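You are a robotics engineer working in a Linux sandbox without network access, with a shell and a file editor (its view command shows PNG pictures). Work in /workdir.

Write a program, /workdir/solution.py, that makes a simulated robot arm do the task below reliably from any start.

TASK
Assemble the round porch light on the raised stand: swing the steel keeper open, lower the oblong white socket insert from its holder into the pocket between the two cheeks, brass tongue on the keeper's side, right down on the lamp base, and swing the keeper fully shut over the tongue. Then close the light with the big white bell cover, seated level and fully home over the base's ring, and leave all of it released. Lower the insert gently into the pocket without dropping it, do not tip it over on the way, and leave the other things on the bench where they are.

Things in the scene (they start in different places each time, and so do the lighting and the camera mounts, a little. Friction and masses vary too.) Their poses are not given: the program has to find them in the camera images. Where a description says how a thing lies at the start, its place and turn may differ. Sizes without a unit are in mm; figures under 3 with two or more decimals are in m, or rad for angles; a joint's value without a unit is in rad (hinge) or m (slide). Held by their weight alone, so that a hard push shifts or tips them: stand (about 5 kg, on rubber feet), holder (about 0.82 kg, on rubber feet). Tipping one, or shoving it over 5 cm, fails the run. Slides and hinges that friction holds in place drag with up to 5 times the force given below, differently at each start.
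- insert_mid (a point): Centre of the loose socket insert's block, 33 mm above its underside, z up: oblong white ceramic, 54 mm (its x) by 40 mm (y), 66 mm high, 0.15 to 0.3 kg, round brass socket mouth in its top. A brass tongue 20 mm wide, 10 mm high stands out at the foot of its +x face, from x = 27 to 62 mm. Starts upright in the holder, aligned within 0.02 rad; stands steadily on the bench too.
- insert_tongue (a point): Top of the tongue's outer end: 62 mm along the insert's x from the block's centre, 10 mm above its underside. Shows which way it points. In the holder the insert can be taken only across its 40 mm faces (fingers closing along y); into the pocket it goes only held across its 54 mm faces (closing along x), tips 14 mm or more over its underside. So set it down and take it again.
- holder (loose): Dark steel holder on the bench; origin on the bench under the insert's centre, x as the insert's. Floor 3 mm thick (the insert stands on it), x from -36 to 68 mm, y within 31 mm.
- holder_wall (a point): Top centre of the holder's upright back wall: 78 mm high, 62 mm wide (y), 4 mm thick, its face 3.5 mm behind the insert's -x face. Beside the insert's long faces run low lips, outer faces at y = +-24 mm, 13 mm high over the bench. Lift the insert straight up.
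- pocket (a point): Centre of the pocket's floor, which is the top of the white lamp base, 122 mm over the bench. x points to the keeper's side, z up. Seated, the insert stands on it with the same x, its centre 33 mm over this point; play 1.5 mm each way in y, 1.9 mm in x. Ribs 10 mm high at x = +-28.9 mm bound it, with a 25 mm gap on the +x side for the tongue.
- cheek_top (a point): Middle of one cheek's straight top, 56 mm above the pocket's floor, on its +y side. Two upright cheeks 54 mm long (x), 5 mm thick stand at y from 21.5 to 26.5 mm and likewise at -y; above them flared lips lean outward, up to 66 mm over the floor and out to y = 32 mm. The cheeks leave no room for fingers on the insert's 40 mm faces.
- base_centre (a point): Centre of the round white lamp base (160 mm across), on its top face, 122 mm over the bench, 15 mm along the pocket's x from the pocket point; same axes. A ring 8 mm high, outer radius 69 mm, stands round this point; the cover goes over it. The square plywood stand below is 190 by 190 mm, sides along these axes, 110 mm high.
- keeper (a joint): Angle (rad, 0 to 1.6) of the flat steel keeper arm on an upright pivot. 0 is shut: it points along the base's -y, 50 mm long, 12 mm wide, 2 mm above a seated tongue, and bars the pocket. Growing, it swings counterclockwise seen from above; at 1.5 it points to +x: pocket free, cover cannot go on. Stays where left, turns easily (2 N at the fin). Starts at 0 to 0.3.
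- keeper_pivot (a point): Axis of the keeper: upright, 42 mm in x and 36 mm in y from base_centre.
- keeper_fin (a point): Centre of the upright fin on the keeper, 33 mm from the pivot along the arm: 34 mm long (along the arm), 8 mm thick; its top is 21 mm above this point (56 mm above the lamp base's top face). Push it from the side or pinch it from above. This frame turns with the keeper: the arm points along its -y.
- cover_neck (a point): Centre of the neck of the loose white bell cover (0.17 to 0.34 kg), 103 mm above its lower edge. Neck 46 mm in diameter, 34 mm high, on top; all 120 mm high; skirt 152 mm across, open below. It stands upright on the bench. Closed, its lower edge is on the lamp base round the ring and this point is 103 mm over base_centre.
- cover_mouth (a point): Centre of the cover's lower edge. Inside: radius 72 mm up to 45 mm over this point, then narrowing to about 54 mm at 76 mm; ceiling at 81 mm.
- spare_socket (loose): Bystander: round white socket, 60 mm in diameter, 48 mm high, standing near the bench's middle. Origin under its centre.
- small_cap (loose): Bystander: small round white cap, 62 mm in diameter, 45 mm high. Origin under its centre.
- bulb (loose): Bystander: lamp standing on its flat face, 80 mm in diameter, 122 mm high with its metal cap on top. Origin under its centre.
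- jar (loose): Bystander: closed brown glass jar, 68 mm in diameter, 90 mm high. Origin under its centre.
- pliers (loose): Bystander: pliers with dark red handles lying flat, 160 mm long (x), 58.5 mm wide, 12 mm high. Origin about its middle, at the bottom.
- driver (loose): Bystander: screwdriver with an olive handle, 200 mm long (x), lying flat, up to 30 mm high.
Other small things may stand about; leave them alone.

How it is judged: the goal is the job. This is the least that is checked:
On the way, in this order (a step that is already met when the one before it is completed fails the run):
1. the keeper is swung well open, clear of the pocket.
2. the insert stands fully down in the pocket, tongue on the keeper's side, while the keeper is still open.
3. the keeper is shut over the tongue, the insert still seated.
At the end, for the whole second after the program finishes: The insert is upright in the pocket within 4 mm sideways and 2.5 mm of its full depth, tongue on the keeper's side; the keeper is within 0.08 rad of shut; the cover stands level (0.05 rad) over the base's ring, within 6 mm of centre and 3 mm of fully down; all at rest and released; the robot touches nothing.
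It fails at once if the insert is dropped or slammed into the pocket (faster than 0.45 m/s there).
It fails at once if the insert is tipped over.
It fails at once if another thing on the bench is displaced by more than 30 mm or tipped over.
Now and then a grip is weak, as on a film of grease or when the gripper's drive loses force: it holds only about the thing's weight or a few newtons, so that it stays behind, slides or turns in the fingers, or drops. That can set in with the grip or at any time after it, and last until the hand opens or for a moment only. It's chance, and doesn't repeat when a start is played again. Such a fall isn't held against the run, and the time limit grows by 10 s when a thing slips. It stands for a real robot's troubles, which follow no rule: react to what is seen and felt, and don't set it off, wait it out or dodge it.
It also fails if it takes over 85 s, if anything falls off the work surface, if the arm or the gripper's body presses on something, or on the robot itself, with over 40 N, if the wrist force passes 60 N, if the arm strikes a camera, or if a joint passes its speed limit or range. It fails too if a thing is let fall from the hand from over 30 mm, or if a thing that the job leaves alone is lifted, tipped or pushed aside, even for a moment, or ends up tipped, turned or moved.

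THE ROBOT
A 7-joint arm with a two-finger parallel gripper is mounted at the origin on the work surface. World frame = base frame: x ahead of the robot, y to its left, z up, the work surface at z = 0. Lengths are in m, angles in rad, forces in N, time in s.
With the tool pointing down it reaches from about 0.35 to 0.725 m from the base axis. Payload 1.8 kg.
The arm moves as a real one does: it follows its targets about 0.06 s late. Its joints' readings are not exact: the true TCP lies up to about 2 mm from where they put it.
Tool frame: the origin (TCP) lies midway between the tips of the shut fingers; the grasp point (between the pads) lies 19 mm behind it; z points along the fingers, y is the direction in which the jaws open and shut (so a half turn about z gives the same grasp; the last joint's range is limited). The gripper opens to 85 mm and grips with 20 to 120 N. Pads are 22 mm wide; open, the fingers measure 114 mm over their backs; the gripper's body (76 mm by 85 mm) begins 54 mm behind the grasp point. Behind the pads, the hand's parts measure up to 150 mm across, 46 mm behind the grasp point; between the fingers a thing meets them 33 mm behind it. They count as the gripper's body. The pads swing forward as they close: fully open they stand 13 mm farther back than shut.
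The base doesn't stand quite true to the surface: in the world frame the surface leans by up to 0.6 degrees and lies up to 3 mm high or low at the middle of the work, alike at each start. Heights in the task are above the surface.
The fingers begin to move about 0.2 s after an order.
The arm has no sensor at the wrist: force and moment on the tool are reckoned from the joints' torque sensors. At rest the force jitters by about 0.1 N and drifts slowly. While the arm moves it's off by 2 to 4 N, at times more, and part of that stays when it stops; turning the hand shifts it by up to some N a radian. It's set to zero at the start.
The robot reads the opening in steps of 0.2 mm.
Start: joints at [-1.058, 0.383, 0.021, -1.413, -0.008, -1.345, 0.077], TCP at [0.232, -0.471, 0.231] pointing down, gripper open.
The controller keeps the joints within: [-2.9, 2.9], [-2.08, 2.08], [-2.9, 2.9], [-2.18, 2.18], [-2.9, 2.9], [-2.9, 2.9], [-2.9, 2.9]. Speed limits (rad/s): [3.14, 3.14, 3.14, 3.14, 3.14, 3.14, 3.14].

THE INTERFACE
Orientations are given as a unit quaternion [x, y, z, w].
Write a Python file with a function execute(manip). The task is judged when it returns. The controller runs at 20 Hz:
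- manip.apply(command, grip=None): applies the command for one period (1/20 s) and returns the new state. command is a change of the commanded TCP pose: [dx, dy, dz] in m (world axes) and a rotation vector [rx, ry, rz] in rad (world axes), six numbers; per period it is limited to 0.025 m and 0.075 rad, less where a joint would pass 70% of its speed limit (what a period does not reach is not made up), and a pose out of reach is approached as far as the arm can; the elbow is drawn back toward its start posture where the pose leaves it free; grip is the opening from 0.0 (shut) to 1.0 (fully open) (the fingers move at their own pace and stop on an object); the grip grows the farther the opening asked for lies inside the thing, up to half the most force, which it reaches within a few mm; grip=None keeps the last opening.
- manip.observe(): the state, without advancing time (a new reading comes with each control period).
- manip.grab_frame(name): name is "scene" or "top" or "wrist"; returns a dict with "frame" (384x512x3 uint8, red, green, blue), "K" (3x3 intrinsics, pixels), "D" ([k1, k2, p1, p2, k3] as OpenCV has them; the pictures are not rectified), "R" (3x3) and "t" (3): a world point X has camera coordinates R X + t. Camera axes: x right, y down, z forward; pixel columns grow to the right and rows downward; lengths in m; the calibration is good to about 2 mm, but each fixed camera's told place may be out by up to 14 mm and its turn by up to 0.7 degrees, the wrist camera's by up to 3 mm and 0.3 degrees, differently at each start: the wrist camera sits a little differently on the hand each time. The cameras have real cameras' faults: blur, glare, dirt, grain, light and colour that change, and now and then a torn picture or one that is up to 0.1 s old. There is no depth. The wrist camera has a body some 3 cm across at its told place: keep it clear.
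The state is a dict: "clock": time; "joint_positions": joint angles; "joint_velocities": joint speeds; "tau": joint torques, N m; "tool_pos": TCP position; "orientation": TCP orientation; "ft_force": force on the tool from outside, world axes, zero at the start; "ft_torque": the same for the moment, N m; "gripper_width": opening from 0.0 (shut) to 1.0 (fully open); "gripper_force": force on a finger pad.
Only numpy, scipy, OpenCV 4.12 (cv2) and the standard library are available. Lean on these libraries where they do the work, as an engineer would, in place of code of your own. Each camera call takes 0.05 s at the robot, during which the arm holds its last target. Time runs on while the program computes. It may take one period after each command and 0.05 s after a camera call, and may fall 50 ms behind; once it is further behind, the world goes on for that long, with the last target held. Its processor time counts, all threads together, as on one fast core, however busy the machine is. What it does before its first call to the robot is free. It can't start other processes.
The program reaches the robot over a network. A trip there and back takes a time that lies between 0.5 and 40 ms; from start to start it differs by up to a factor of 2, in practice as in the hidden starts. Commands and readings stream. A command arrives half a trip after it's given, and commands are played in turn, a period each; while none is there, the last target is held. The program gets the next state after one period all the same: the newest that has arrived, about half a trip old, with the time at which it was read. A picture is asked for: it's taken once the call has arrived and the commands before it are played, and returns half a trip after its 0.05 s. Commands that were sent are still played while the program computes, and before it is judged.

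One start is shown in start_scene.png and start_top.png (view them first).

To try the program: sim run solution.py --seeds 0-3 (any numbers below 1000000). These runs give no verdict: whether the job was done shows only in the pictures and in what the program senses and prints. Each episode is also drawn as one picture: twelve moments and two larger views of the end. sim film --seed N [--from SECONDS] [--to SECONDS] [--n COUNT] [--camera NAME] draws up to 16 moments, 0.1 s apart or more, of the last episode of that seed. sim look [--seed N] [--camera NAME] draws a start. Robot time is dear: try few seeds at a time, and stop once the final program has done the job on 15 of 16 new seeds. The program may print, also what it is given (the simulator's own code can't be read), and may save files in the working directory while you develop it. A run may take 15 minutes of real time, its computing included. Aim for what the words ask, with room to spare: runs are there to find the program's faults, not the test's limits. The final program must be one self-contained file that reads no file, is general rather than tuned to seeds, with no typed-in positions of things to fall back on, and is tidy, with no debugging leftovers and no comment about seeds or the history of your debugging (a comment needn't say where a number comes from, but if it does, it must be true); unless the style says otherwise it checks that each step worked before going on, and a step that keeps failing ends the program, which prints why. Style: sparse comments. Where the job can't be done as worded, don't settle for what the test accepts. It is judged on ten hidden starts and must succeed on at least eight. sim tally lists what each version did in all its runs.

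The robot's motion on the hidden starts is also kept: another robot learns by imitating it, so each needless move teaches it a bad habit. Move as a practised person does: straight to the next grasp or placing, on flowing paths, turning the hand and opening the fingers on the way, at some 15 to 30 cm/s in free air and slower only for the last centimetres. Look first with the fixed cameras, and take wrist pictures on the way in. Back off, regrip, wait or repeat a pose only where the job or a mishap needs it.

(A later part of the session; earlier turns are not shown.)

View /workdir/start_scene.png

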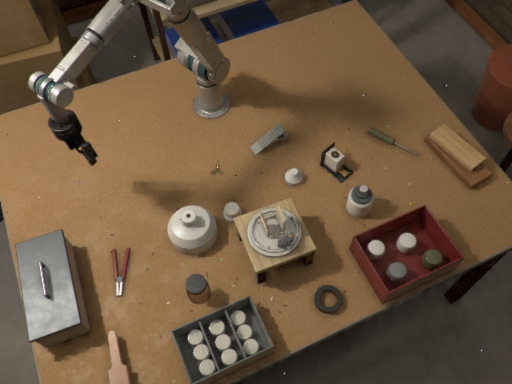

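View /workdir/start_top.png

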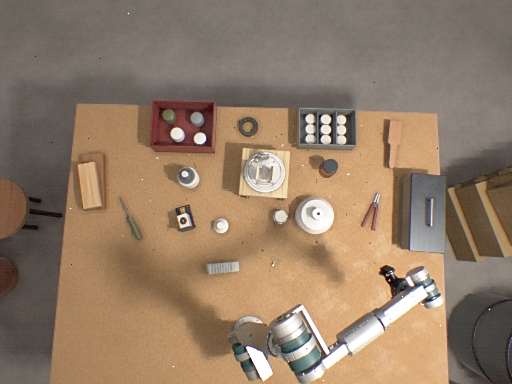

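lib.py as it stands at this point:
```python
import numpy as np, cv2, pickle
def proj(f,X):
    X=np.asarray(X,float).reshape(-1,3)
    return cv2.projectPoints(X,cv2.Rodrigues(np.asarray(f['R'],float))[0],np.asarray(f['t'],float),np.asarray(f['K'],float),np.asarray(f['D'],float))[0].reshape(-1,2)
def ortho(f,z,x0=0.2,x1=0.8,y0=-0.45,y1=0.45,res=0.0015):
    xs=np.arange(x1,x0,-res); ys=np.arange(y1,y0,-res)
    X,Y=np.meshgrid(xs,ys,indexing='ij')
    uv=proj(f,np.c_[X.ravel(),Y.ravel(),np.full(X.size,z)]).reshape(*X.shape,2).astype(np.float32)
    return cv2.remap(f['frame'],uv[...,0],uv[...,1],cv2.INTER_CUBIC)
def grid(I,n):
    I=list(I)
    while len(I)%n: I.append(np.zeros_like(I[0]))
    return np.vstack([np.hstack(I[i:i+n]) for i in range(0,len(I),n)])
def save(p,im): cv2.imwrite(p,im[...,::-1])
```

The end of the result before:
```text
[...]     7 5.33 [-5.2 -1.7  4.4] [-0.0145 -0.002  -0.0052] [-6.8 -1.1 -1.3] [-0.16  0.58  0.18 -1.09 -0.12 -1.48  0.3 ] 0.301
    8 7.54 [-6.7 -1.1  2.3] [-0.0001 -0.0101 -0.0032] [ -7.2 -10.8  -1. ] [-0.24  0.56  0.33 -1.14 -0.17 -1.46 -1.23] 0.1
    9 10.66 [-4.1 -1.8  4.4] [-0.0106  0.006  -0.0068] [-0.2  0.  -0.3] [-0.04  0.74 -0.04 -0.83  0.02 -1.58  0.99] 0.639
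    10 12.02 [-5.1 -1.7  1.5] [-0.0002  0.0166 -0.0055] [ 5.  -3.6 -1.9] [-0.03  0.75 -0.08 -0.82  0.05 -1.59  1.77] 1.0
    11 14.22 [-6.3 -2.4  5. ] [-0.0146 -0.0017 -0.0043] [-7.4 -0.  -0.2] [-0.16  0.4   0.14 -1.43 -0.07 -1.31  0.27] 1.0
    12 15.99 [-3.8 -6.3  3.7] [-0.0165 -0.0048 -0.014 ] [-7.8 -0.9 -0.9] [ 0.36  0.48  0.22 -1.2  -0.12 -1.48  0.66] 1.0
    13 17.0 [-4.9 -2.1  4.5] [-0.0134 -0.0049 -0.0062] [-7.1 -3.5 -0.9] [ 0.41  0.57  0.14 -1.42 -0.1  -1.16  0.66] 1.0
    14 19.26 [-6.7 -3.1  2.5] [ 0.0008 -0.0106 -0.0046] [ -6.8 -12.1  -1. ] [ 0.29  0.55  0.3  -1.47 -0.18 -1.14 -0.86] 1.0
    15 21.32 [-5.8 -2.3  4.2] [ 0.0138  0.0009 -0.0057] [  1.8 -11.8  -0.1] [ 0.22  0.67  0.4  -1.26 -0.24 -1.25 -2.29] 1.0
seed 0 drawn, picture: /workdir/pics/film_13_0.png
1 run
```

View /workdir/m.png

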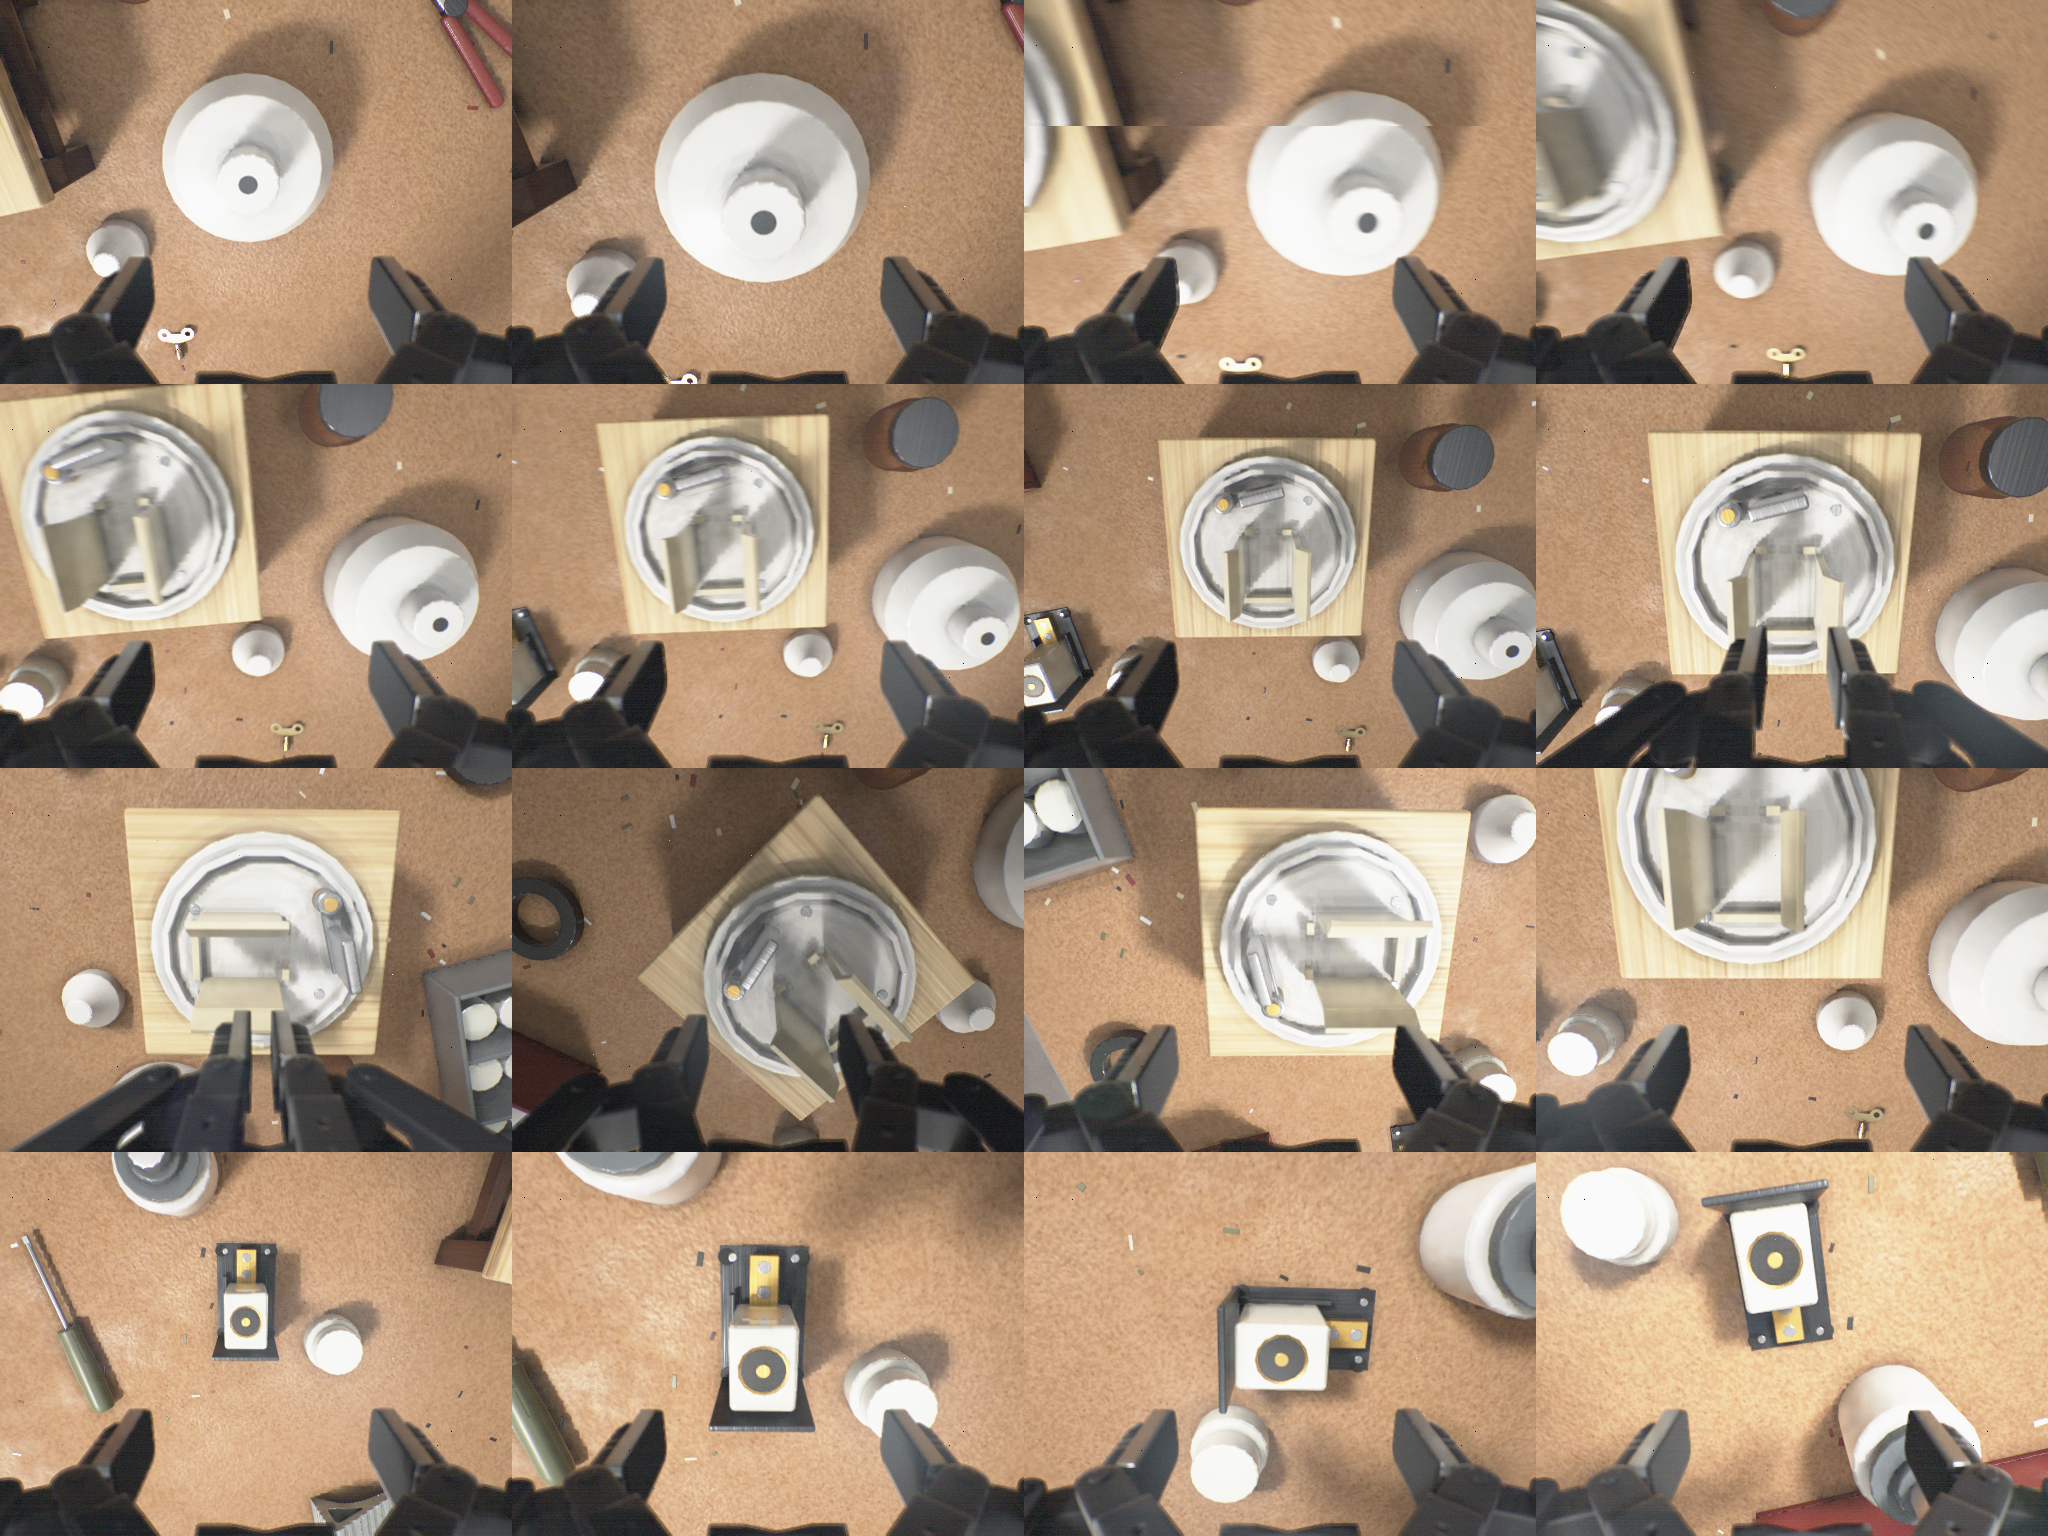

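```bash
cd /workdir; python3 -c "
from lib import *
from scipy.spatial.transform import Rotation as Ro
np.set_printoptions(precision=1,suppress=True,linewidth=200)
log,fr=pickle.load(open('d/survey.pkl','rb'))
P=np.array([l[1] for l in log])
for i,(s,p,q) in enumerate(log[:150]):
  e=(Ro.from_quat(s['orientation'])*Ro.from_quat(q).inv()).as_rotvec()
  print('%.3f'%s['clock'],(p-P[max(i-1,0)])*1e3,(s['tool_pos']-p)*1e3,(s['tool_pos']-P[max(i-1,0)])*1e3,e*1e3,s['ft_force'],'%.3f'%s['gripper_width'],'%.2f'%s['joint_positions'][2])
cam=np.array([0.0753,-0.0001,-0.14374])
for f in fr:
  s=f['s'];Rt=Ro.from_quat(s['orientation']).as_matrix()
  c=-f['R'].T@f['t']
  print(Rt.T@(c-s['tool_pos'])*1e3, (Ro.from_quat(f['s2']['orientation']).inv().apply(c-f['s2']['tool_pos'])*1e3,f['s2']['clock']-s['clock']) if 's2' in f else '')
"
```

```bash
cd /workdir; python3 -c "
from lib import *
log,fr=pickle.load(open('d/survey.pkl','rb'))
def c(i,x,y,w=256): return cv2.resize(fr[i]['frame'][y:y+w,x:x+w],None,fx=768/w,fy=768/w,interpolation=cv2.INTER_CUBIC)
save('m.png',grid([c(7,120,50),c(8,130,50),c(14,170,90,192),c(13,150,85,200)],2))"
```

View /workdir/m.png

```text
0.050 [0. 0. 0.] [-0.9 -1.   0. ] [-0.9 -1.   0. ] [ 0.1 -0.1 -2.9] [ 0.5 -0.2 -0.3] 1.000 0.03
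0.100 [ 3.3  3.1 -0.1] [-4.1 -4.   0.2] [-0.9 -1.   0.1] [ -0.4   0.7 -11.5] [ 0.3 -0.4 -0.4] 1.000 0.03
0.150 [ 5.2  4.9 -0.2] [-9.8 -9.   1.3] [-4.6 -4.1  1.1] [ -4.3   4.  -24.4] [-1.  -0.6 -0.2] 1.000 0.03
0.200 [ 6.9  6.5 -0.3] [-16.8 -13.6   2.8] [-9.9 -7.1  2.5] [-10.3  10.4 -37. ] [-3.1 -1.3 -1.5] 1.000 0.02
0.250 [ 8.5  7.9 -0.3] [-22.3 -15.8   3.6] [-13.8  -7.9   3.3] [-10.5  15.8 -48.3] [-2.6 -1.3 -0.8] 1.000 0.02
0.300 [ 9.8  9.1 -0.4] [-23.3 -16.2   3.9] [-13.5  -7.    3.5] [ -8.   14.3 -53. ] [-4.2 -2.3  0.8] 1.000 0.03
0.350 [10.9 10.2 -0.4] [-21.1 -15.4   3.7] [-10.2  -5.2   3.3] [ -3.4   6.9 -55.3] [-1.5  1.1  0.3] 1.000 0.04
0.400 [11.8 11.1 -0.4] [-19.7 -15.8   3.8] [-7.9 -4.8  3.4] [ -5.3   7.3 -50.2] [-2.3 -1.1 -0.1] 1.000 0.06
0.450 [12.5 11.7 -0.5] [-16.4 -15.5   3.7] [-3.8 -3.8  3.2] [ -4.2  -2.9 -52. ] [-0.8 -0.8 -1.2] 1.000 0.07
0.500 [13.  12.2 -0.5] [-17.3 -16.1   3.9] [-4.3 -3.9  3.4] [ -7.3   1.7 -49.4] [-2.1 -1.  -0.9] 1.000 0.08
0.550 [13.3 12.5 -0.5] [-16.9 -15.6   4.1] [-3.5 -3.2  3.6] [ -6.1  -0.9 -50.6] [-2.2  1.  -1.1] 1.000 0.10
0.600 [13.4 12.6 -0.5] [-16.9 -15.3   4. ] [-3.5 -2.7  3.5] [ -5.8  -1.  -50.4] [-2.8 -0.7 -0.3] 1.000 0.11
0.650 [13.3 12.5 -0.5] [-16.9 -15.1   4.1] [-3.6 -2.6  3.6] [ -6.   -1.6 -50.2] [-3.   1.   0.2] 1.000 0.12
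0.700 [13.  12.2 -0.5] [-16.7 -14.5   4.1] [-3.6 -2.3  3.6] [ -6.   -1.8 -49.1] [-3.5 -0.  -1.2] 1.000 0.14
0.750 [12.5 11.7 -0.5] [-16.  -13.5   4.1] [-3.5 -1.8  3.6] [ -5.3  -2.6 -47.4] [-3.8  0.5 -0.8] 1.000 0.15
0.800 [11.8 11.1 -0.4] [-15.2 -12.    4.5] [-3.4 -1.   4.1] [ -5.4  -4.1 -44.7] [-3.2  0.2 -1.2] 1.000 0.16
0.850 [10.9 10.2 -0.4] [-14.9 -10.3   5. ] [-4.  -0.1  4.6] [ -6.1  -4.3 -40.9] [-2.5 -0.1  0.2] 1.000 0.17
0.900 [ 9.8  9.1 -0.4] [-14.5  -8.    4.3] [-4.7  1.2  3.9] [ -4.6  -3.3 -36.9] [-3.8  0.8 -1.1] 1.000 0.18
0.950 [ 8.5  7.9 -0.3] [-13.1  -5.7   3.9] [-4.6  2.2  3.6] [ -3.5  -3.4 -32. ] [-4.6  0.2 -0.8] 1.000 0.19
1.000 [ 6.9  6.5 -0.3] [-11.1  -3.8   3.8] [-4.1  2.7  3.6] [ -4.   -4.5 -26.1] [-4.9  0.4 -1.2] 1.000 0.20
1.050 [ 5.2  4.9 -0.2] [-9.  -1.6  3.8] [-3.8  3.2  3.6] [ -4.1  -4.6 -19.9] [-4.1  0.2 -1.7] 1.000 0.21
1.100 [ 3.3  3.1 -0.1] [-6.8  0.6  3.7] [-3.6  3.7  3.6] [ -4.   -4.2 -13.6] [-4.2  0.8 -1.2] 1.000 0.21
1.150 [ 1.1  1.1 -0. ] [-4.7  2.1  3.6] [-3.6  3.2  3.6] [-6.1 -2.8 -6.5] [-4.   0.2 -1.3] 1.000 0.21
1.200 [0. 0. 0.] [-3.5  2.3  3.7] [-3.5  2.3  3.7] [-9.8 -1.  -0.5] [-4.   0.6 -0.9] 1.000 0.21
1.250 [0. 0. 0.] [-3.4  2.1  3.7] [-3.4  2.1  3.7] [-10.   -0.6  -0.3] [-4.1 -0.2 -0.3] 1.000 0.21
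1.300 [0. 0. 0.] [-4.2  0.4  3.8] [-4.2  0.4  3.8] [-12.8   1.2  -1.3] [-5.7 -0.4  0.3] 1.000 0.20
1.350 [0. 0. 0.] [-5.2 -1.2  3.8] [-5.2 -1.2  3.8] [-14.9   2.4  -3.1] [-5.5 -1.1 -0.3] 1.000 0.20
1.400 [0. 0. 0.] [-5.7 -2.1  3.8] [-5.7 -2.1  3.8] [-14.8   2.5  -5.3] [-5.   1.2 -1.9] 1.000 0.19
1.450 [0. 0. 0.] [-6.2 -2.9  3.7] [-6.2 -2.9  3.7] [-14.8   2.8  -7. ] [-4.6  0.5 -1.1] 1.000 0.19
1.500 [0. 0. 0.] [-6.5 -3.3  3.7] [-6.5 -3.3  3.7] [-14.5   2.8  -8.2] [-4.7  0.7 -1.2] 1.000 0.19
1.550 [0. 0. 0.] [-6.7 -3.6  3.7] [-6.7 -3.6  3.7] [-14.5   2.8  -9. ] [-4.9  0.1 -0.9] 1.000 0.18
1.667 [ 0.   0.  -2.4] [-6.5 -3.3  6. ] [-6.5 -3.3  3.6] [-14.1   2.9  -8.7] [-4.4  1.2 -1.2] 1.000 0.18
1.717 [ 0.   0.  -6.4] [-6.4 -3.  11.7] [-6.4 -3.   5.3] [-13.7   3.9  -8.1] [-4.7  0.9 -0. ] 1.000 0.17
1.767 [ 0.   0.  -9.3] [-5.4 -3.9 17.1] [-5.4 -3.9  7.8] [-18.1   1.9  -6.4] [-4.7 -0.  -0. ] 1.000 0.17
1.817 [  0.   0. -11.] [-3.8 -3.6 19.8] [-3.8 -3.6  8.7] [-17.6  -2.5  -6.4] [-4.2 -0.2 -0.2] 1.000 0.17
1.867 [  0.    0.  -11.6] [-2.9 -3.1 20.6] [-2.9 -3.1  9. ] [-17.1  -4.   -5.4] [-5.2  1.1 -1.6] 1.000 0.16
1.917 [  0.   0. -11.] [-2.8 -2.6 20.1] [-2.8 -2.6  9.1] [-17.1  -2.8  -3.4] [-4.4  0.1 -0.9] 1.000 0.16
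1.967 [ 0.   0.  -9.3] [-2.5 -1.6 18. ] [-2.5 -1.6  8.7] [-14.9  -2.7  -2.7] [-4.6  0.8 -1.5] 1.000 0.15
2.017 [ 0.   0.  -6.4] [-2.4 -1.  14.4] [-2.4 -1.   8. ] [-14.4  -1.4  -1.1] [-6.2  0.4 -1.7] 1.000 0.15
2.067 [ 0.   0.  -2.4] [-2.5 -0.6  9.4] [-2.5 -0.6  7. ] [-12.9  -0.9  -1.5] [-5.9 -0.7 -3.6] 1.000 0.14
2.117 [0. 0. 0.] [-3.  -1.   5.5] [-3.  -1.   5.5] [-13.7   0.3  -1.7] [-5.8  0.1 -2.8] 1.000 0.14
2.167 [0. 0. 0.] [-3.4 -1.5  4.7] [-3.4 -1.5  4.7] [-15.1   0.6  -2.6] [-5.   0.7 -2.4] 1.000 0.14
2.217 [0. 0. 0.] [-3.6 -2.   4.9] [-3.6 -2.   4.9] [-16.3   0.2  -3.3] [-5.9  0.5 -1.5] 1.000 0.13
2.267 [0. 0. 0.] [-3.9 -2.   4.8] [-3.9 -2.   4.8] [-15.7   0.2  -4.2] [-6.5  0.4 -1.2] 1.000 0.13
2.317 [0. 0. 0.] [-4.1 -2.1  4.8] [-4.1 -2.1  4.8] [-15.6   0.1  -4.5] [-6.   0.7 -1. ] 1.000 0.13
2.367 [0. 0. 0.] [-4.4 -2.1  4.8] [-4.4 -2.1  4.8] [-15.5   0.3  -4.8] [-6.   0.1 -2. ] 1.000 0.13
2.417 [0. 0. 0.] [-4.7 -2.2  4.6] [-4.7 -2.2  4.6] [-15.3   0.8  -5.1] [-6.   0.2 -1.9] 1.000 0.12
2.467 [0. 0. 0.] [-4.9 -2.2  4.4] [-4.9 -2.2  4.4] [-15.    1.2  -5.3] [-5.6  0.4 -1.4] 1.000 0.12
2.575 [0.8 0.9 0.7] [-6.2 -3.   3.3] [-5.4 -2.1  4. ] [-14.3   2.1  -6.8] [-4.9 -0.3 -1.3] 1.000 0.12
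2.625 [2.4 2.7 2. ] [-8.7 -5.7  1.3] [-6.3 -3.   3.3] [-14.6   2.5  -9.8] [-4.5 -0.4 -1.5] 1.000 0.12
2.675 [3.8 4.4 3.2] [-13.5  -9.1  -1.8] [-9.7 -4.7  1.5] [-12.7   7.  -16.8] [-5.1  0.5 -1.6] 1.000 0.11
2.725 [5.1 5.8 4.3] [-19.7 -13.5  -3.8] [-14.6  -7.7   0.5] [-13.5  15.5 -26. ] [-5.9 -1.2 -2. ] 1.000 0.11
2.775 [6.2 7.1 5.3] [-22.7 -18.7  -5.3] [-16.5 -11.5   0. ] [-19.8  19.2 -29.2] [-7.3 -1.9 -1.4] 1.000 0.11
2.825 [7.2 8.3 6.2] [-21.3 -18.4  -6.8] [-14.  -10.1  -0.7] [-15.1  13.1 -31.9] [-5.9 -2.1 -0. ] 1.000 0.11
2.875 [8.1 9.3 6.9] [-19.8 -15.9  -8.3] [-11.7  -6.6  -1.3] [ -9.5  10.6 -29.3] [-4.7  0.1 -1.8] 1.000 0.12
2.925 [ 8.9 10.2  7.6] [-18.6 -14.1  -9.3] [-9.8 -3.9 -1.8] [ -7.8   9.9 -22.8] [-5.2 -1.1 -2. ] 1.000 0.14
2.975 [ 9.5 10.9  8.1] [-17.1 -12.3  -9.9] [-7.7 -1.5 -1.8] [ -4.6   4.5 -21.9] [-5.1  1.3 -2.2] 1.000 0.15
3.083 [ 9.9 11.4  8.5] [-10.4  -0.4  -6.5] [-0.5 11.   2. ] [ 10.3  -5.1 -10. ] [-4.3  4.6 -3.3] 1.000 0.16
3.133 [10.3 11.8  8.8] [-21.5 -15.5  -9.2] [-11.2  -3.7  -0.5] [-14.5  13.9 -15.8] [-7.1 -4.  -3.2] 1.000 0.16
3.183 [10.5 12.   8.9] [-26.  -27.3  -7.7] [-15.5 -15.2   1.3] [-28.2  14.2 -38.1] [-9.8 -3.1 -0.1] 1.000 0.16
3.233 [10.6 12.1  9. ] [-25.2 -31.4  -6.7] [-14.6 -19.3   2.3] [-38.8  10.3 -37.4] [-5.8 -4.6 -1.1] 1.000 0.17
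3.342 [10.5 12.   8.9] [-12.3   0.3  -5.3] [-1.8 12.3  3.6] [12.2 -6.1 -7.7] [-5.8  4.4 -2.3] 1.000 0.20
3.392 [10.3 11.8  8.8] [-20.5 -10.6  -8.7] [-10.2   1.2   0.1] [ -7.6  10.9 -19. ] [-9.9 -0.8 -4.6] 1.000 0.20
3.442 [ 9.9 11.4  8.5] [-20.2 -23.8  -6.8] [-10.3 -12.4   1.7] [-31.6   2.7 -24.7] [-3.  -3.7  0.5] 1.000 0.20
3.492 [ 9.5 10.9  8.1] [-23.  -26.1  -6.2] [-13.5 -15.3   1.8] [-26.2   8.6 -39.6] [-9.3 -1.9 -1.2] 1.000 0.21
3.608 [ 8.9 10.2  7.6] [-13.4  -0.3  -4.2] [-4.5  9.8  3.3] [ 6.3  0.6 -8.2] [-6.4  2.2 -4.8] 1.000 0.24
3.658 [8.1 9.3 6.9] [-18.   -7.3  -6.3] [-9.9  2.1  0.6] [ -5.2   9.4 -10.5] [-7.2 -0.3 -2.4] 1.000 0.24
3.708 [7.2 8.3 6.2] [-15.9 -17.5  -4.2] [-8.7 -9.2  1.9] [-28.9   0.7 -17.6] [-1.9 -4.1 -0.3] 1.000 0.24
3.758 [6.2 7.1 5.3] [-17.3 -16.8  -3.4] [-11.1  -9.6   1.9] [-14.8   5.4 -27.6] [-6.2  0.1 -0.2] 1.000 0.25
3.867 [5.1 5.8 4.3] [-10.7  -3.4  -1.1] [-5.6  2.4  3.2] [-5.8  0.3 -8.1] [-7.1  1.3 -3. ] 1.000 0.26
3.917 [3.8 4.4 3.2] [-12.8  -0.2  -1.7] [-9.   4.2  1.5] [-1.5  7.7 -3.5] [-7.5  2.4 -2.1] 1.000 0.27
3.967 [2.4 2.7 2. ] [-9.4 -2.8 -0.1] [-7.  -0.   1.9] [-13.1   1.1  -3.5] [-6.5 -1.1 -1.3] 1.000 0.27
4.017 [0.8 0.9 0.7] [-7.4 -2.1  1.8] [-6.6 -1.2  2.5] [-15.3   0.1  -3.1] [-6.9  0.2 -0. ] 1.000 0.27
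4.067 [0. 0. 0.] [-6.   1.4  2.7] [-6.   1.4  2.7] [-9.9  0.3 -0.2] [-6.8  0.2 -0.6] 1.000 0.27
4.117 [0. 0. 0.] [-5.5  3.2  2.9] [-5.5  3.2  2.9] [-8.1  0.4  1.7] [-5.6 -0.7 -0.9] 1.000 0.27
4.167 [0. 0. 0.] [-5.6  1.8  3.2] [-5.6  1.8  3.2] [-11.7   0.5  -0.1] [-6.9  0.2 -1.5] 1.000 0.27
4.217 [0. 0. 0.] [-5.7 -1.   3.6] [-5.7 -1.   3.6] [-16.6   0.2  -2.9] [-5.4 -0.9 -0.8] 1.000 0.26
4.267 [0. 0. 0.] [-5.9 -1.9  3.6] [-5.9 -1.9  3.6] [-14.   -0.   -5.6] [-5.4 -1.4 -1.3] 1.000 0.26
4.317 [0. 0. 0.] [-6.  -3.4  3.6] [-6.  -3.4  3.6] [-14.6   0.1  -7.8] [-6.7 -0.5 -2.3] 1.000 0.26
4.367 [0. 0. 0.] [-6.2 -4.7  3.6] [-6.2 -4.7  3.6] [-15.3   0.1  -9.7] [-7.7 -1.6 -2.6] 1.000 0.25
4.417 [0. 0. 0.] [-6.3 -5.7  3.7] [-6.3 -5.7  3.7] [-17.    0.2 -10.9] [-7.5 -1.  -2.4] 1.000 0.25
4.525 [ 0.   0.  -2.4] [-6.  -3.2  5.9] [-6.  -3.2  3.5] [-13.1   0.1  -8.1] [-6.8 -1.6  0.4] 1.000 0.25
4.575 [ 0.   0.  -6.4] [-5.6 -2.4 11.9] [-5.6 -2.4  5.5] [-13.9  -1.5  -6.8] [-6.8 -0.6  0.3] 1.000 0.24
4.625 [ 0.   0.  -9.3] [-4.9 -2.8 16.7] [-4.9 -2.8  7.4] [-19.   -2.9  -5.5] [-6.9 -2.3  1.7] 1.000 0.24
4.675 [  0.   0. -11.] [-4.4 -0.4 18.1] [-4.4 -0.4  7.1] [-12.2  -2.4  -4.3] [-6.5  0.5  0. ] 1.000 0.23
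4.725 [  0.    0.  -11.6] [-3.8  0.4 19.3] [-3.8  0.4  7.7] [-12.6  -3.4  -2.7] [-7.6 -0.4 -1.3] 0.947 0.23
4.775 [  0.   0. -11.] [-3.4  0.6 19.4] [-3.4  0.6  8.3] [-13.5  -5.   -1.8] [-6.6 -2.1 -0.4] 0.870 0.22
4.825 [ 0.   0.  -9.3] [-3.7  1.2 17.9] [-3.7  1.2  8.5] [-11.9  -4.4  -2. ] [-6.3 -0.6 -1.5] 0.789 0.21
4.875 [ 0.   0.  -6.4] [-3.9  0.7 14.6] [-3.9  0.7  8.2] [-13.3  -3.6  -1.9] [-6.8 -0.4 -2.1] 0.707 0.21
4.925 [ 0.   0.  -2.4] [-4.2  1.   9.6] [-4.2  1.   7.2] [-11.8  -2.6  -2.4] [-6.3  0.4 -2.7] 0.619 0.20
4.975 [0. 0. 0.] [-4.3  0.8  5.6] [-4.3  0.8  5.6] [-12.4  -2.   -2.3] [-7.6 -1.3 -3. ] 0.529 0.20
5.025 [0. 0. 0.] [-4.4  0.5  4.8] [-4.4  0.5  4.8] [-13.2  -2.4  -2.3] [-7.5 -1.2 -1.2] 0.439 0.20
5.075 [0. 0. 0.] [-4.3 -0.2  5. ] [-4.3 -0.2  5. ] [-14.5  -3.4  -2.7] [-6.5 -1.9 -0.1] 0.346 0.19
5.125 [0. 0. 0.] [-4.5 -0.7  4.8] [-4.5 -0.7  4.8] [-14.5  -3.1  -3.5] [-7.  -1.5 -0.8] 0.301 0.19
5.175 [0. 0. 0.] [-4.7 -1.1  4.8] [-4.7 -1.1  4.8] [-14.6  -3.   -4.2] [-7.8 -1.9  0.1] 0.301 0.19
5.225 [0. 0. 0.] [-4.9 -1.4  4.6] [-4.9 -1.4  4.6] [-14.6  -2.5  -4.6] [-7.3 -1.8  0.3] 0.301 0.19
5.275 [0. 0. 0.] [-5.2 -1.5  4.6] [-5.2 -1.5  4.6] [-14.3  -2.2  -5. ] [-7.4 -1.7  0. ] 0.301 0.19
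5.325 [0. 0. 0.] [-5.2 -1.7  4.4] [-5.2 -1.7  4.4] [-14.5  -2.   -5.2] [-6.8 -1.1 -1.3] 0.301 0.18
5.442 [0. 0. 0.] [-5.4 -1.9  4.1] [-5.4 -1.9  4.1] [-14.1  -1.3  -8.9] [-6.9 -1.5 -0.2] 0.301 0.18
5.492 [0. 0. 0.] [-5.5 -2.   4. ] [-5.5 -2.   4. ] [-14.3  -1.1 -16.2] [-6.5 -1.5 -0.7] 0.301 0.18
5.542 [0. 0. 0.] [-5.4 -2.1  4. ] [-5.4 -2.1  4. ] [-14.4  -1.7 -24.7] [-6.4 -1.6 -1.2] 0.301 0.18
5.592 [0. 0. 0.] [-5.5 -2.   3.6] [-5.5 -2.   3.6] [-14.4  -1.2 -33.2] [-7.8 -1.2 -0.7] 0.301 0.18
5.642 [0. 0. 0.] [-5.7 -1.8  3.3] [-5.7 -1.8  3.3] [-13.8  -0.8 -41.2] [-7.4 -1.1 -1.2] 0.246 0.18
5.692 [0. 0. 0.] [-5.7 -1.5  2.8] [-5.7 -1.5  2.8] [-13.7  -0.4 -47.9] [-7.4 -2.5 -1.3] 0.158 0.19
5.742 [0. 0. 0.] [-5.6 -1.3  2.2] [-5.6 -1.3  2.2] [-13.1  -0.  -54. ] [-7.  -1.1  0.2] 0.103 0.19
5.792 [0. 0. 0.] [-5.6 -1.3  1.5] [-5.6 -1.3  1.5] [-13.2   0.5 -59.6] [-7.  -1.3 -1.3] 0.100 0.20
5.842 [0. 0. 0.] [-5.6 -1.3  0.8] [-5.6 -1.3  0.8] [-13.    1.1 -64.7] [-6.5 -1.8 -0.5] 0.100 0.20
5.892 [0. 0. 0.] [-5.6 -1.3  0.1] [-5.6 -1.3  0.1] [-12.6   1.5 -69.1] [-7.1 -3.2 -1.1] 0.100 0.21
5.942 [0. 0. 0.] [-5.6 -1.2 -0.3] [-5.6 -1.2 -0.3] [-12.1   1.4 -72.8] [-7.5 -3.4 -1.5] 0.100 0.22
5.992 [0. 0. 0.] [-5.6 -1.2 -0.3] [-5.6 -1.2 -0.3] [-11.9   0.7 -75.9] [-8.3 -1.6 -0.5] 0.100 0.23
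6.042 [0. 0. 0.] [-5.6 -1.3 -0.3] [-5.6 -1.3 -0.3] [-11.7  -0.  -78.2] [-9.2 -3.7 -0.4] 0.100 0.23
6.092 [0. 0. 0.] [-5.6 -1.3 -0.4] [-5.6 -1.3 -0.4] [-11.2  -0.8 -81.2] [-8.5 -3.2 -2.6] 0.100 0.24
6.142 [0. 0. 0.] [-5.6 -1.3 -0.4] [-5.6 -1.3 -0.4] [-10.6  -1.5 -83.4] [-8.5 -4.1  0.3] 0.100 0.25
6.192 [0. 0. 0.] [-5.6 -1.3 -0.4] [-5.6 -1.3 -0.4] [-10.1  -2.3 -84.9] [-8.8 -6.2 -0.4] 0.100 0.26
6.242 [0. 0. 0.] [-5.6 -1.3 -0.3] [-5.6 -1.3 -0.3] [ -9.4  -3.  -86.3] [-10.2  -5.   -1.7] 0.100 0.27
6.292 [0. 0. 0.] [-5.6 -1.4 -0.4] [-5.6 -1.4 -0.4] [ -8.8  -3.7 -86.8] [-9.2 -4.9  0. ] 0.100 0.28
6.342 [0. 0. 0.] [-5.6 -1.4 -0.3] [-5.6 -1.4 -0.3] [ -8.1  -4.3 -86.5] [-8.7 -5.6 -0.9] 0.100 0.29
6.392 [0. 0. 0.] [-5.6 -1.4 -0.3] [-5.6 -1.4 -0.3] [ -7.4  -4.9 -86. ] [-9.5 -7.6 -0.9] 0.100 0.30
6.442 [0. 0. 0.] [-5.6 -1.5 -0.4] [-5.6 -1.5 -0.4] [ -6.4  -5.4 -85. ] [-9.5 -6.7 -1.1] 0.100 0.31
6.492 [0. 0. 0.] [-5.7 -1.6 -0.4] [-5.7 -1.6 -0.4] [ -5.7  -5.8 -83.9] [-10.1  -7.8  -0.2] 0.100 0.32
6.542 [0. 0. 0.] [-5.8 -2.1 -0.4] [-5.8 -2.1 -0.4] [ -5.4  -6.1 -82.4] [-9.9 -7.8 -0.5] 0.100 0.32
6.592 [0. 0. 0.] [-6.1 -3.1 -0.4] [-6.1 -3.1 -0.4] [ -5.5  -6.2 -81.3] [-9.5 -8.5 -0.1] 0.100 0.33
6.642 [0. 0. 0.] [-6.4 -4.6 -0.4] [-6.4 -4.6 -0.4] [ -6.2  -6.2 -80.5] [-9.7 -8.  -0.6] 0.100 0.33
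6.692 [0. 0. 0.] [-6.9 -6.5 -0.4] [-6.9 -6.5 -0.4] [ -8.4  -5.5 -78.6] [-8.2 -9.1 -1.2] 0.100 0.34
6.742 [0. 0. 0.] [-7.1 -7.4 -0.4] [-7.1 -7.4 -0.4] [ -6.4  -5.5 -76.3] [-10.7  -9.4  -0.3] 0.100 0.35
6.792 [0. 0. 0.] [-7.3 -8.4 -0.5] [-7.3 -8.4 -0.5] [ -5.3  -5.5 -73.1] [-10.1  -9.8  -0.7] 0.100 0.35
6.842 [0. 0. 0.] [-7.3 -9.7 -0.4] [-7.3 -9.7 -0.4] [ -6.3  -5.6 -68.6] [ -9.2 -10.3  -2.1] 0.100 0.35
6.892 [0. 0. 0.] [ -7.4 -10.1  -0.4] [ -7.4 -10.1  -0.4] [ -6.8  -5.7 -62.6] [ -8.9 -10.6   0.7] 0.100 0.36
6.942 [0. 0. 0.] [-7.4 -9.  -0.5] [-7.4 -9.  -0.5] [ -3.5  -5.6 -55.8] [ -9.1 -11.2  -0.5] 0.100 0.36
6.992 [0. 0. 0.] [-7.3 -8.7 -0.5] [-7.3 -8.7 -0.5] [ -3.3  -5.6 -47.7] [ -8.9 -11.   -1.9] 0.100 0.36
7.042 [0. 0. 0.] [-7.3 -8.6 -0.5] [-7.3 -8.6 -0.5] [ -3.9  -5.7 -39. ] [ -8.7 -12.   -0.8] 0.100 0.36
7.092 [0. 0. 0.] [-7.3 -8.3 -0.5] [-7.3 -8.3 -0.5] [ -3.4  -5.5 -29.7] [ -9.1 -10.5  -0.5] 0.100 0.36
7.142 [0. 0. 0.] [-7.4 -8.3 -0.6] [-7.4 -8.3 -0.6] [ -3.2  -5.3 -20.7] [ -8.7 -10.4  -0. ] 0.100 0.36
7.192 [0. 0. 0.] [-7.5 -8.3 -0.6] [-7.5 -8.3 -0.6] [ -3.2  -5.1 -14.8] [ -7.8 -10.8  -0.7] 0.100 0.36
7.242 [0. 0. 0.] [-7.8 -7.9 -0.5] [-7.8 -7.9 -0.5] [ -2.1  -5.2 -13.1] [ -7.1 -10.7  -1.7] 0.100 0.35
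7.292 [0. 0. 0.] [-7.9 -7.4 -0.2] [-7.9 -7.4 -0.2] [ -3.3  -5.4 -11.2] [ -8.  -12.6  -1.2] 0.100 0.35
7.342 [0. 0. 0.] [-8.2 -5.6 -0. ] [-8.2 -5.6 -0. ] [-0.5 -5.1 -9.9] [ -8.4 -12.5  -1.4] 0.100 0.34
7.392 [0. 0. 0.] [-8.1 -4.3  0.5] [-8.1 -4.3  0.5] [-0.1 -5.3 -7.9] [ -7.9 -11.9  -1. ] 0.100 0.34
7.442 [0. 0. 0.] [-7.6 -3.3  1.3] [-7.6 -3.3  1.3] [-1.  -7.1 -6.1] [ -7.7 -13.   -1.7] 0.100 0.34
7.492 [0. 0. 0.] [-7.1 -2.   1.9] [-7.1 -2.   1.9] [-0.  -8.8 -4.7] [ -7.5 -11.3  -0.5] 0.100 0.33
7.542 [0. 0. 0.] [-6.7 -1.1  2.3] [-6.7 -1.1  2.3] [ -0.1 -10.1  -3.2] [ -7.2 -10.8  -1. ] 0.100 0.33
7.658 [0. 0. 0.] [-5.9  1.4  2.9] [-5.8  1.4  2.9] [  2.7 -12.1   1.8] [ -7.1 -10.8  -1.4] 0.100 0.32
7.708 [0.1 0.  0. ] [-5.9  1.1  3.3] [-5.7  1.1  3.3] [  2.1 -12.9   7.8] [ -7.4 -10.7  -1.8] 0.100 0.32
7.758 [0.2 0.  0. ] [-5.9  0.2  3.8] [-5.7  0.2  3.8] [  0.7 -13.8  12.2] [ -7.2 -10.9  -1. ] 0.100 0.31
7.808 [0.3 0.  0. ] [-6.2 -0.9  4.5] [-5.9 -0.9  4.5] [ -0.3 -14.8  15.5] [ -7.7 -11.6  -1.2] 0.100 0.31
7.858 [0.4 0.  0. ] [-6.6 -2.2  5.3] [-6.2 -2.2  5.3] [ -2.2 -15.7  18.5] [ -7.  -11.8   0. ] 0.155 0.30
7.908 [0.4 0.  0. ] [-7.  -3.3  6.3] [-6.6 -3.3  6.3] [ -3.6 -16.3  22.3] [ -7.2 -10.9  -0.9] 0.241 0.29
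7.958 [0.5 0.  0. ] [-7.2 -3.8  6.8] [-6.7 -3.8  6.8] [ -3.2 -17.3  25.7] [ -9.8 -11.7  -0.5] 0.328 0.28
8.008 [0.5 0.  0. ] [-7.2 -4.6  7. ] [-6.6 -4.6  7. ] [ -4.4 -17.9  29.5] [ -8.9 -10.7  -0.6] 0.416 0.27
8.058 [0.6 0.  0. ] [-7.2 -4.9  7.1] [-6.6 -4.9  7.1] [ -4.2 -18.6  33. ] [ -7.8 -10.4  -0.9] 0.504 0.26
[  75.3    0.4 -143.8] 
[  75.3    0.5 -143.7] 
[  75.9   -2.2 -145.2] (array([  71.4,   16. , -134.8]), 0.05830000000000002)
[  76.1   -2.8 -145.3] (array([  71. ,   22.8, -136.6]), 0.05840000000000023)
[  76.1   -1.8 -145.1] (array([  69.2,   21.2, -135.7]), 0.06660000000000021)
[  75.9   -0.8 -144.5] (array([  70.6,    9.9, -138.3]), 0.058399999999999785)
[  75.3    0.4 -143.8] 
[  75.3    0.4 -143.7] 
[  75.5    0.4 -143.8] 
[  75.3    0.4 -143.6] 
[  75.3    0.4 -143.8] 
[  75.3    0.4 -143.7] 
[  75.3    0.4 -143.7] 
[  75.3    0.5 -143.8] 
[  75.3    0.4 -143.8] 
[  75.3    0.4 -143.7]
```

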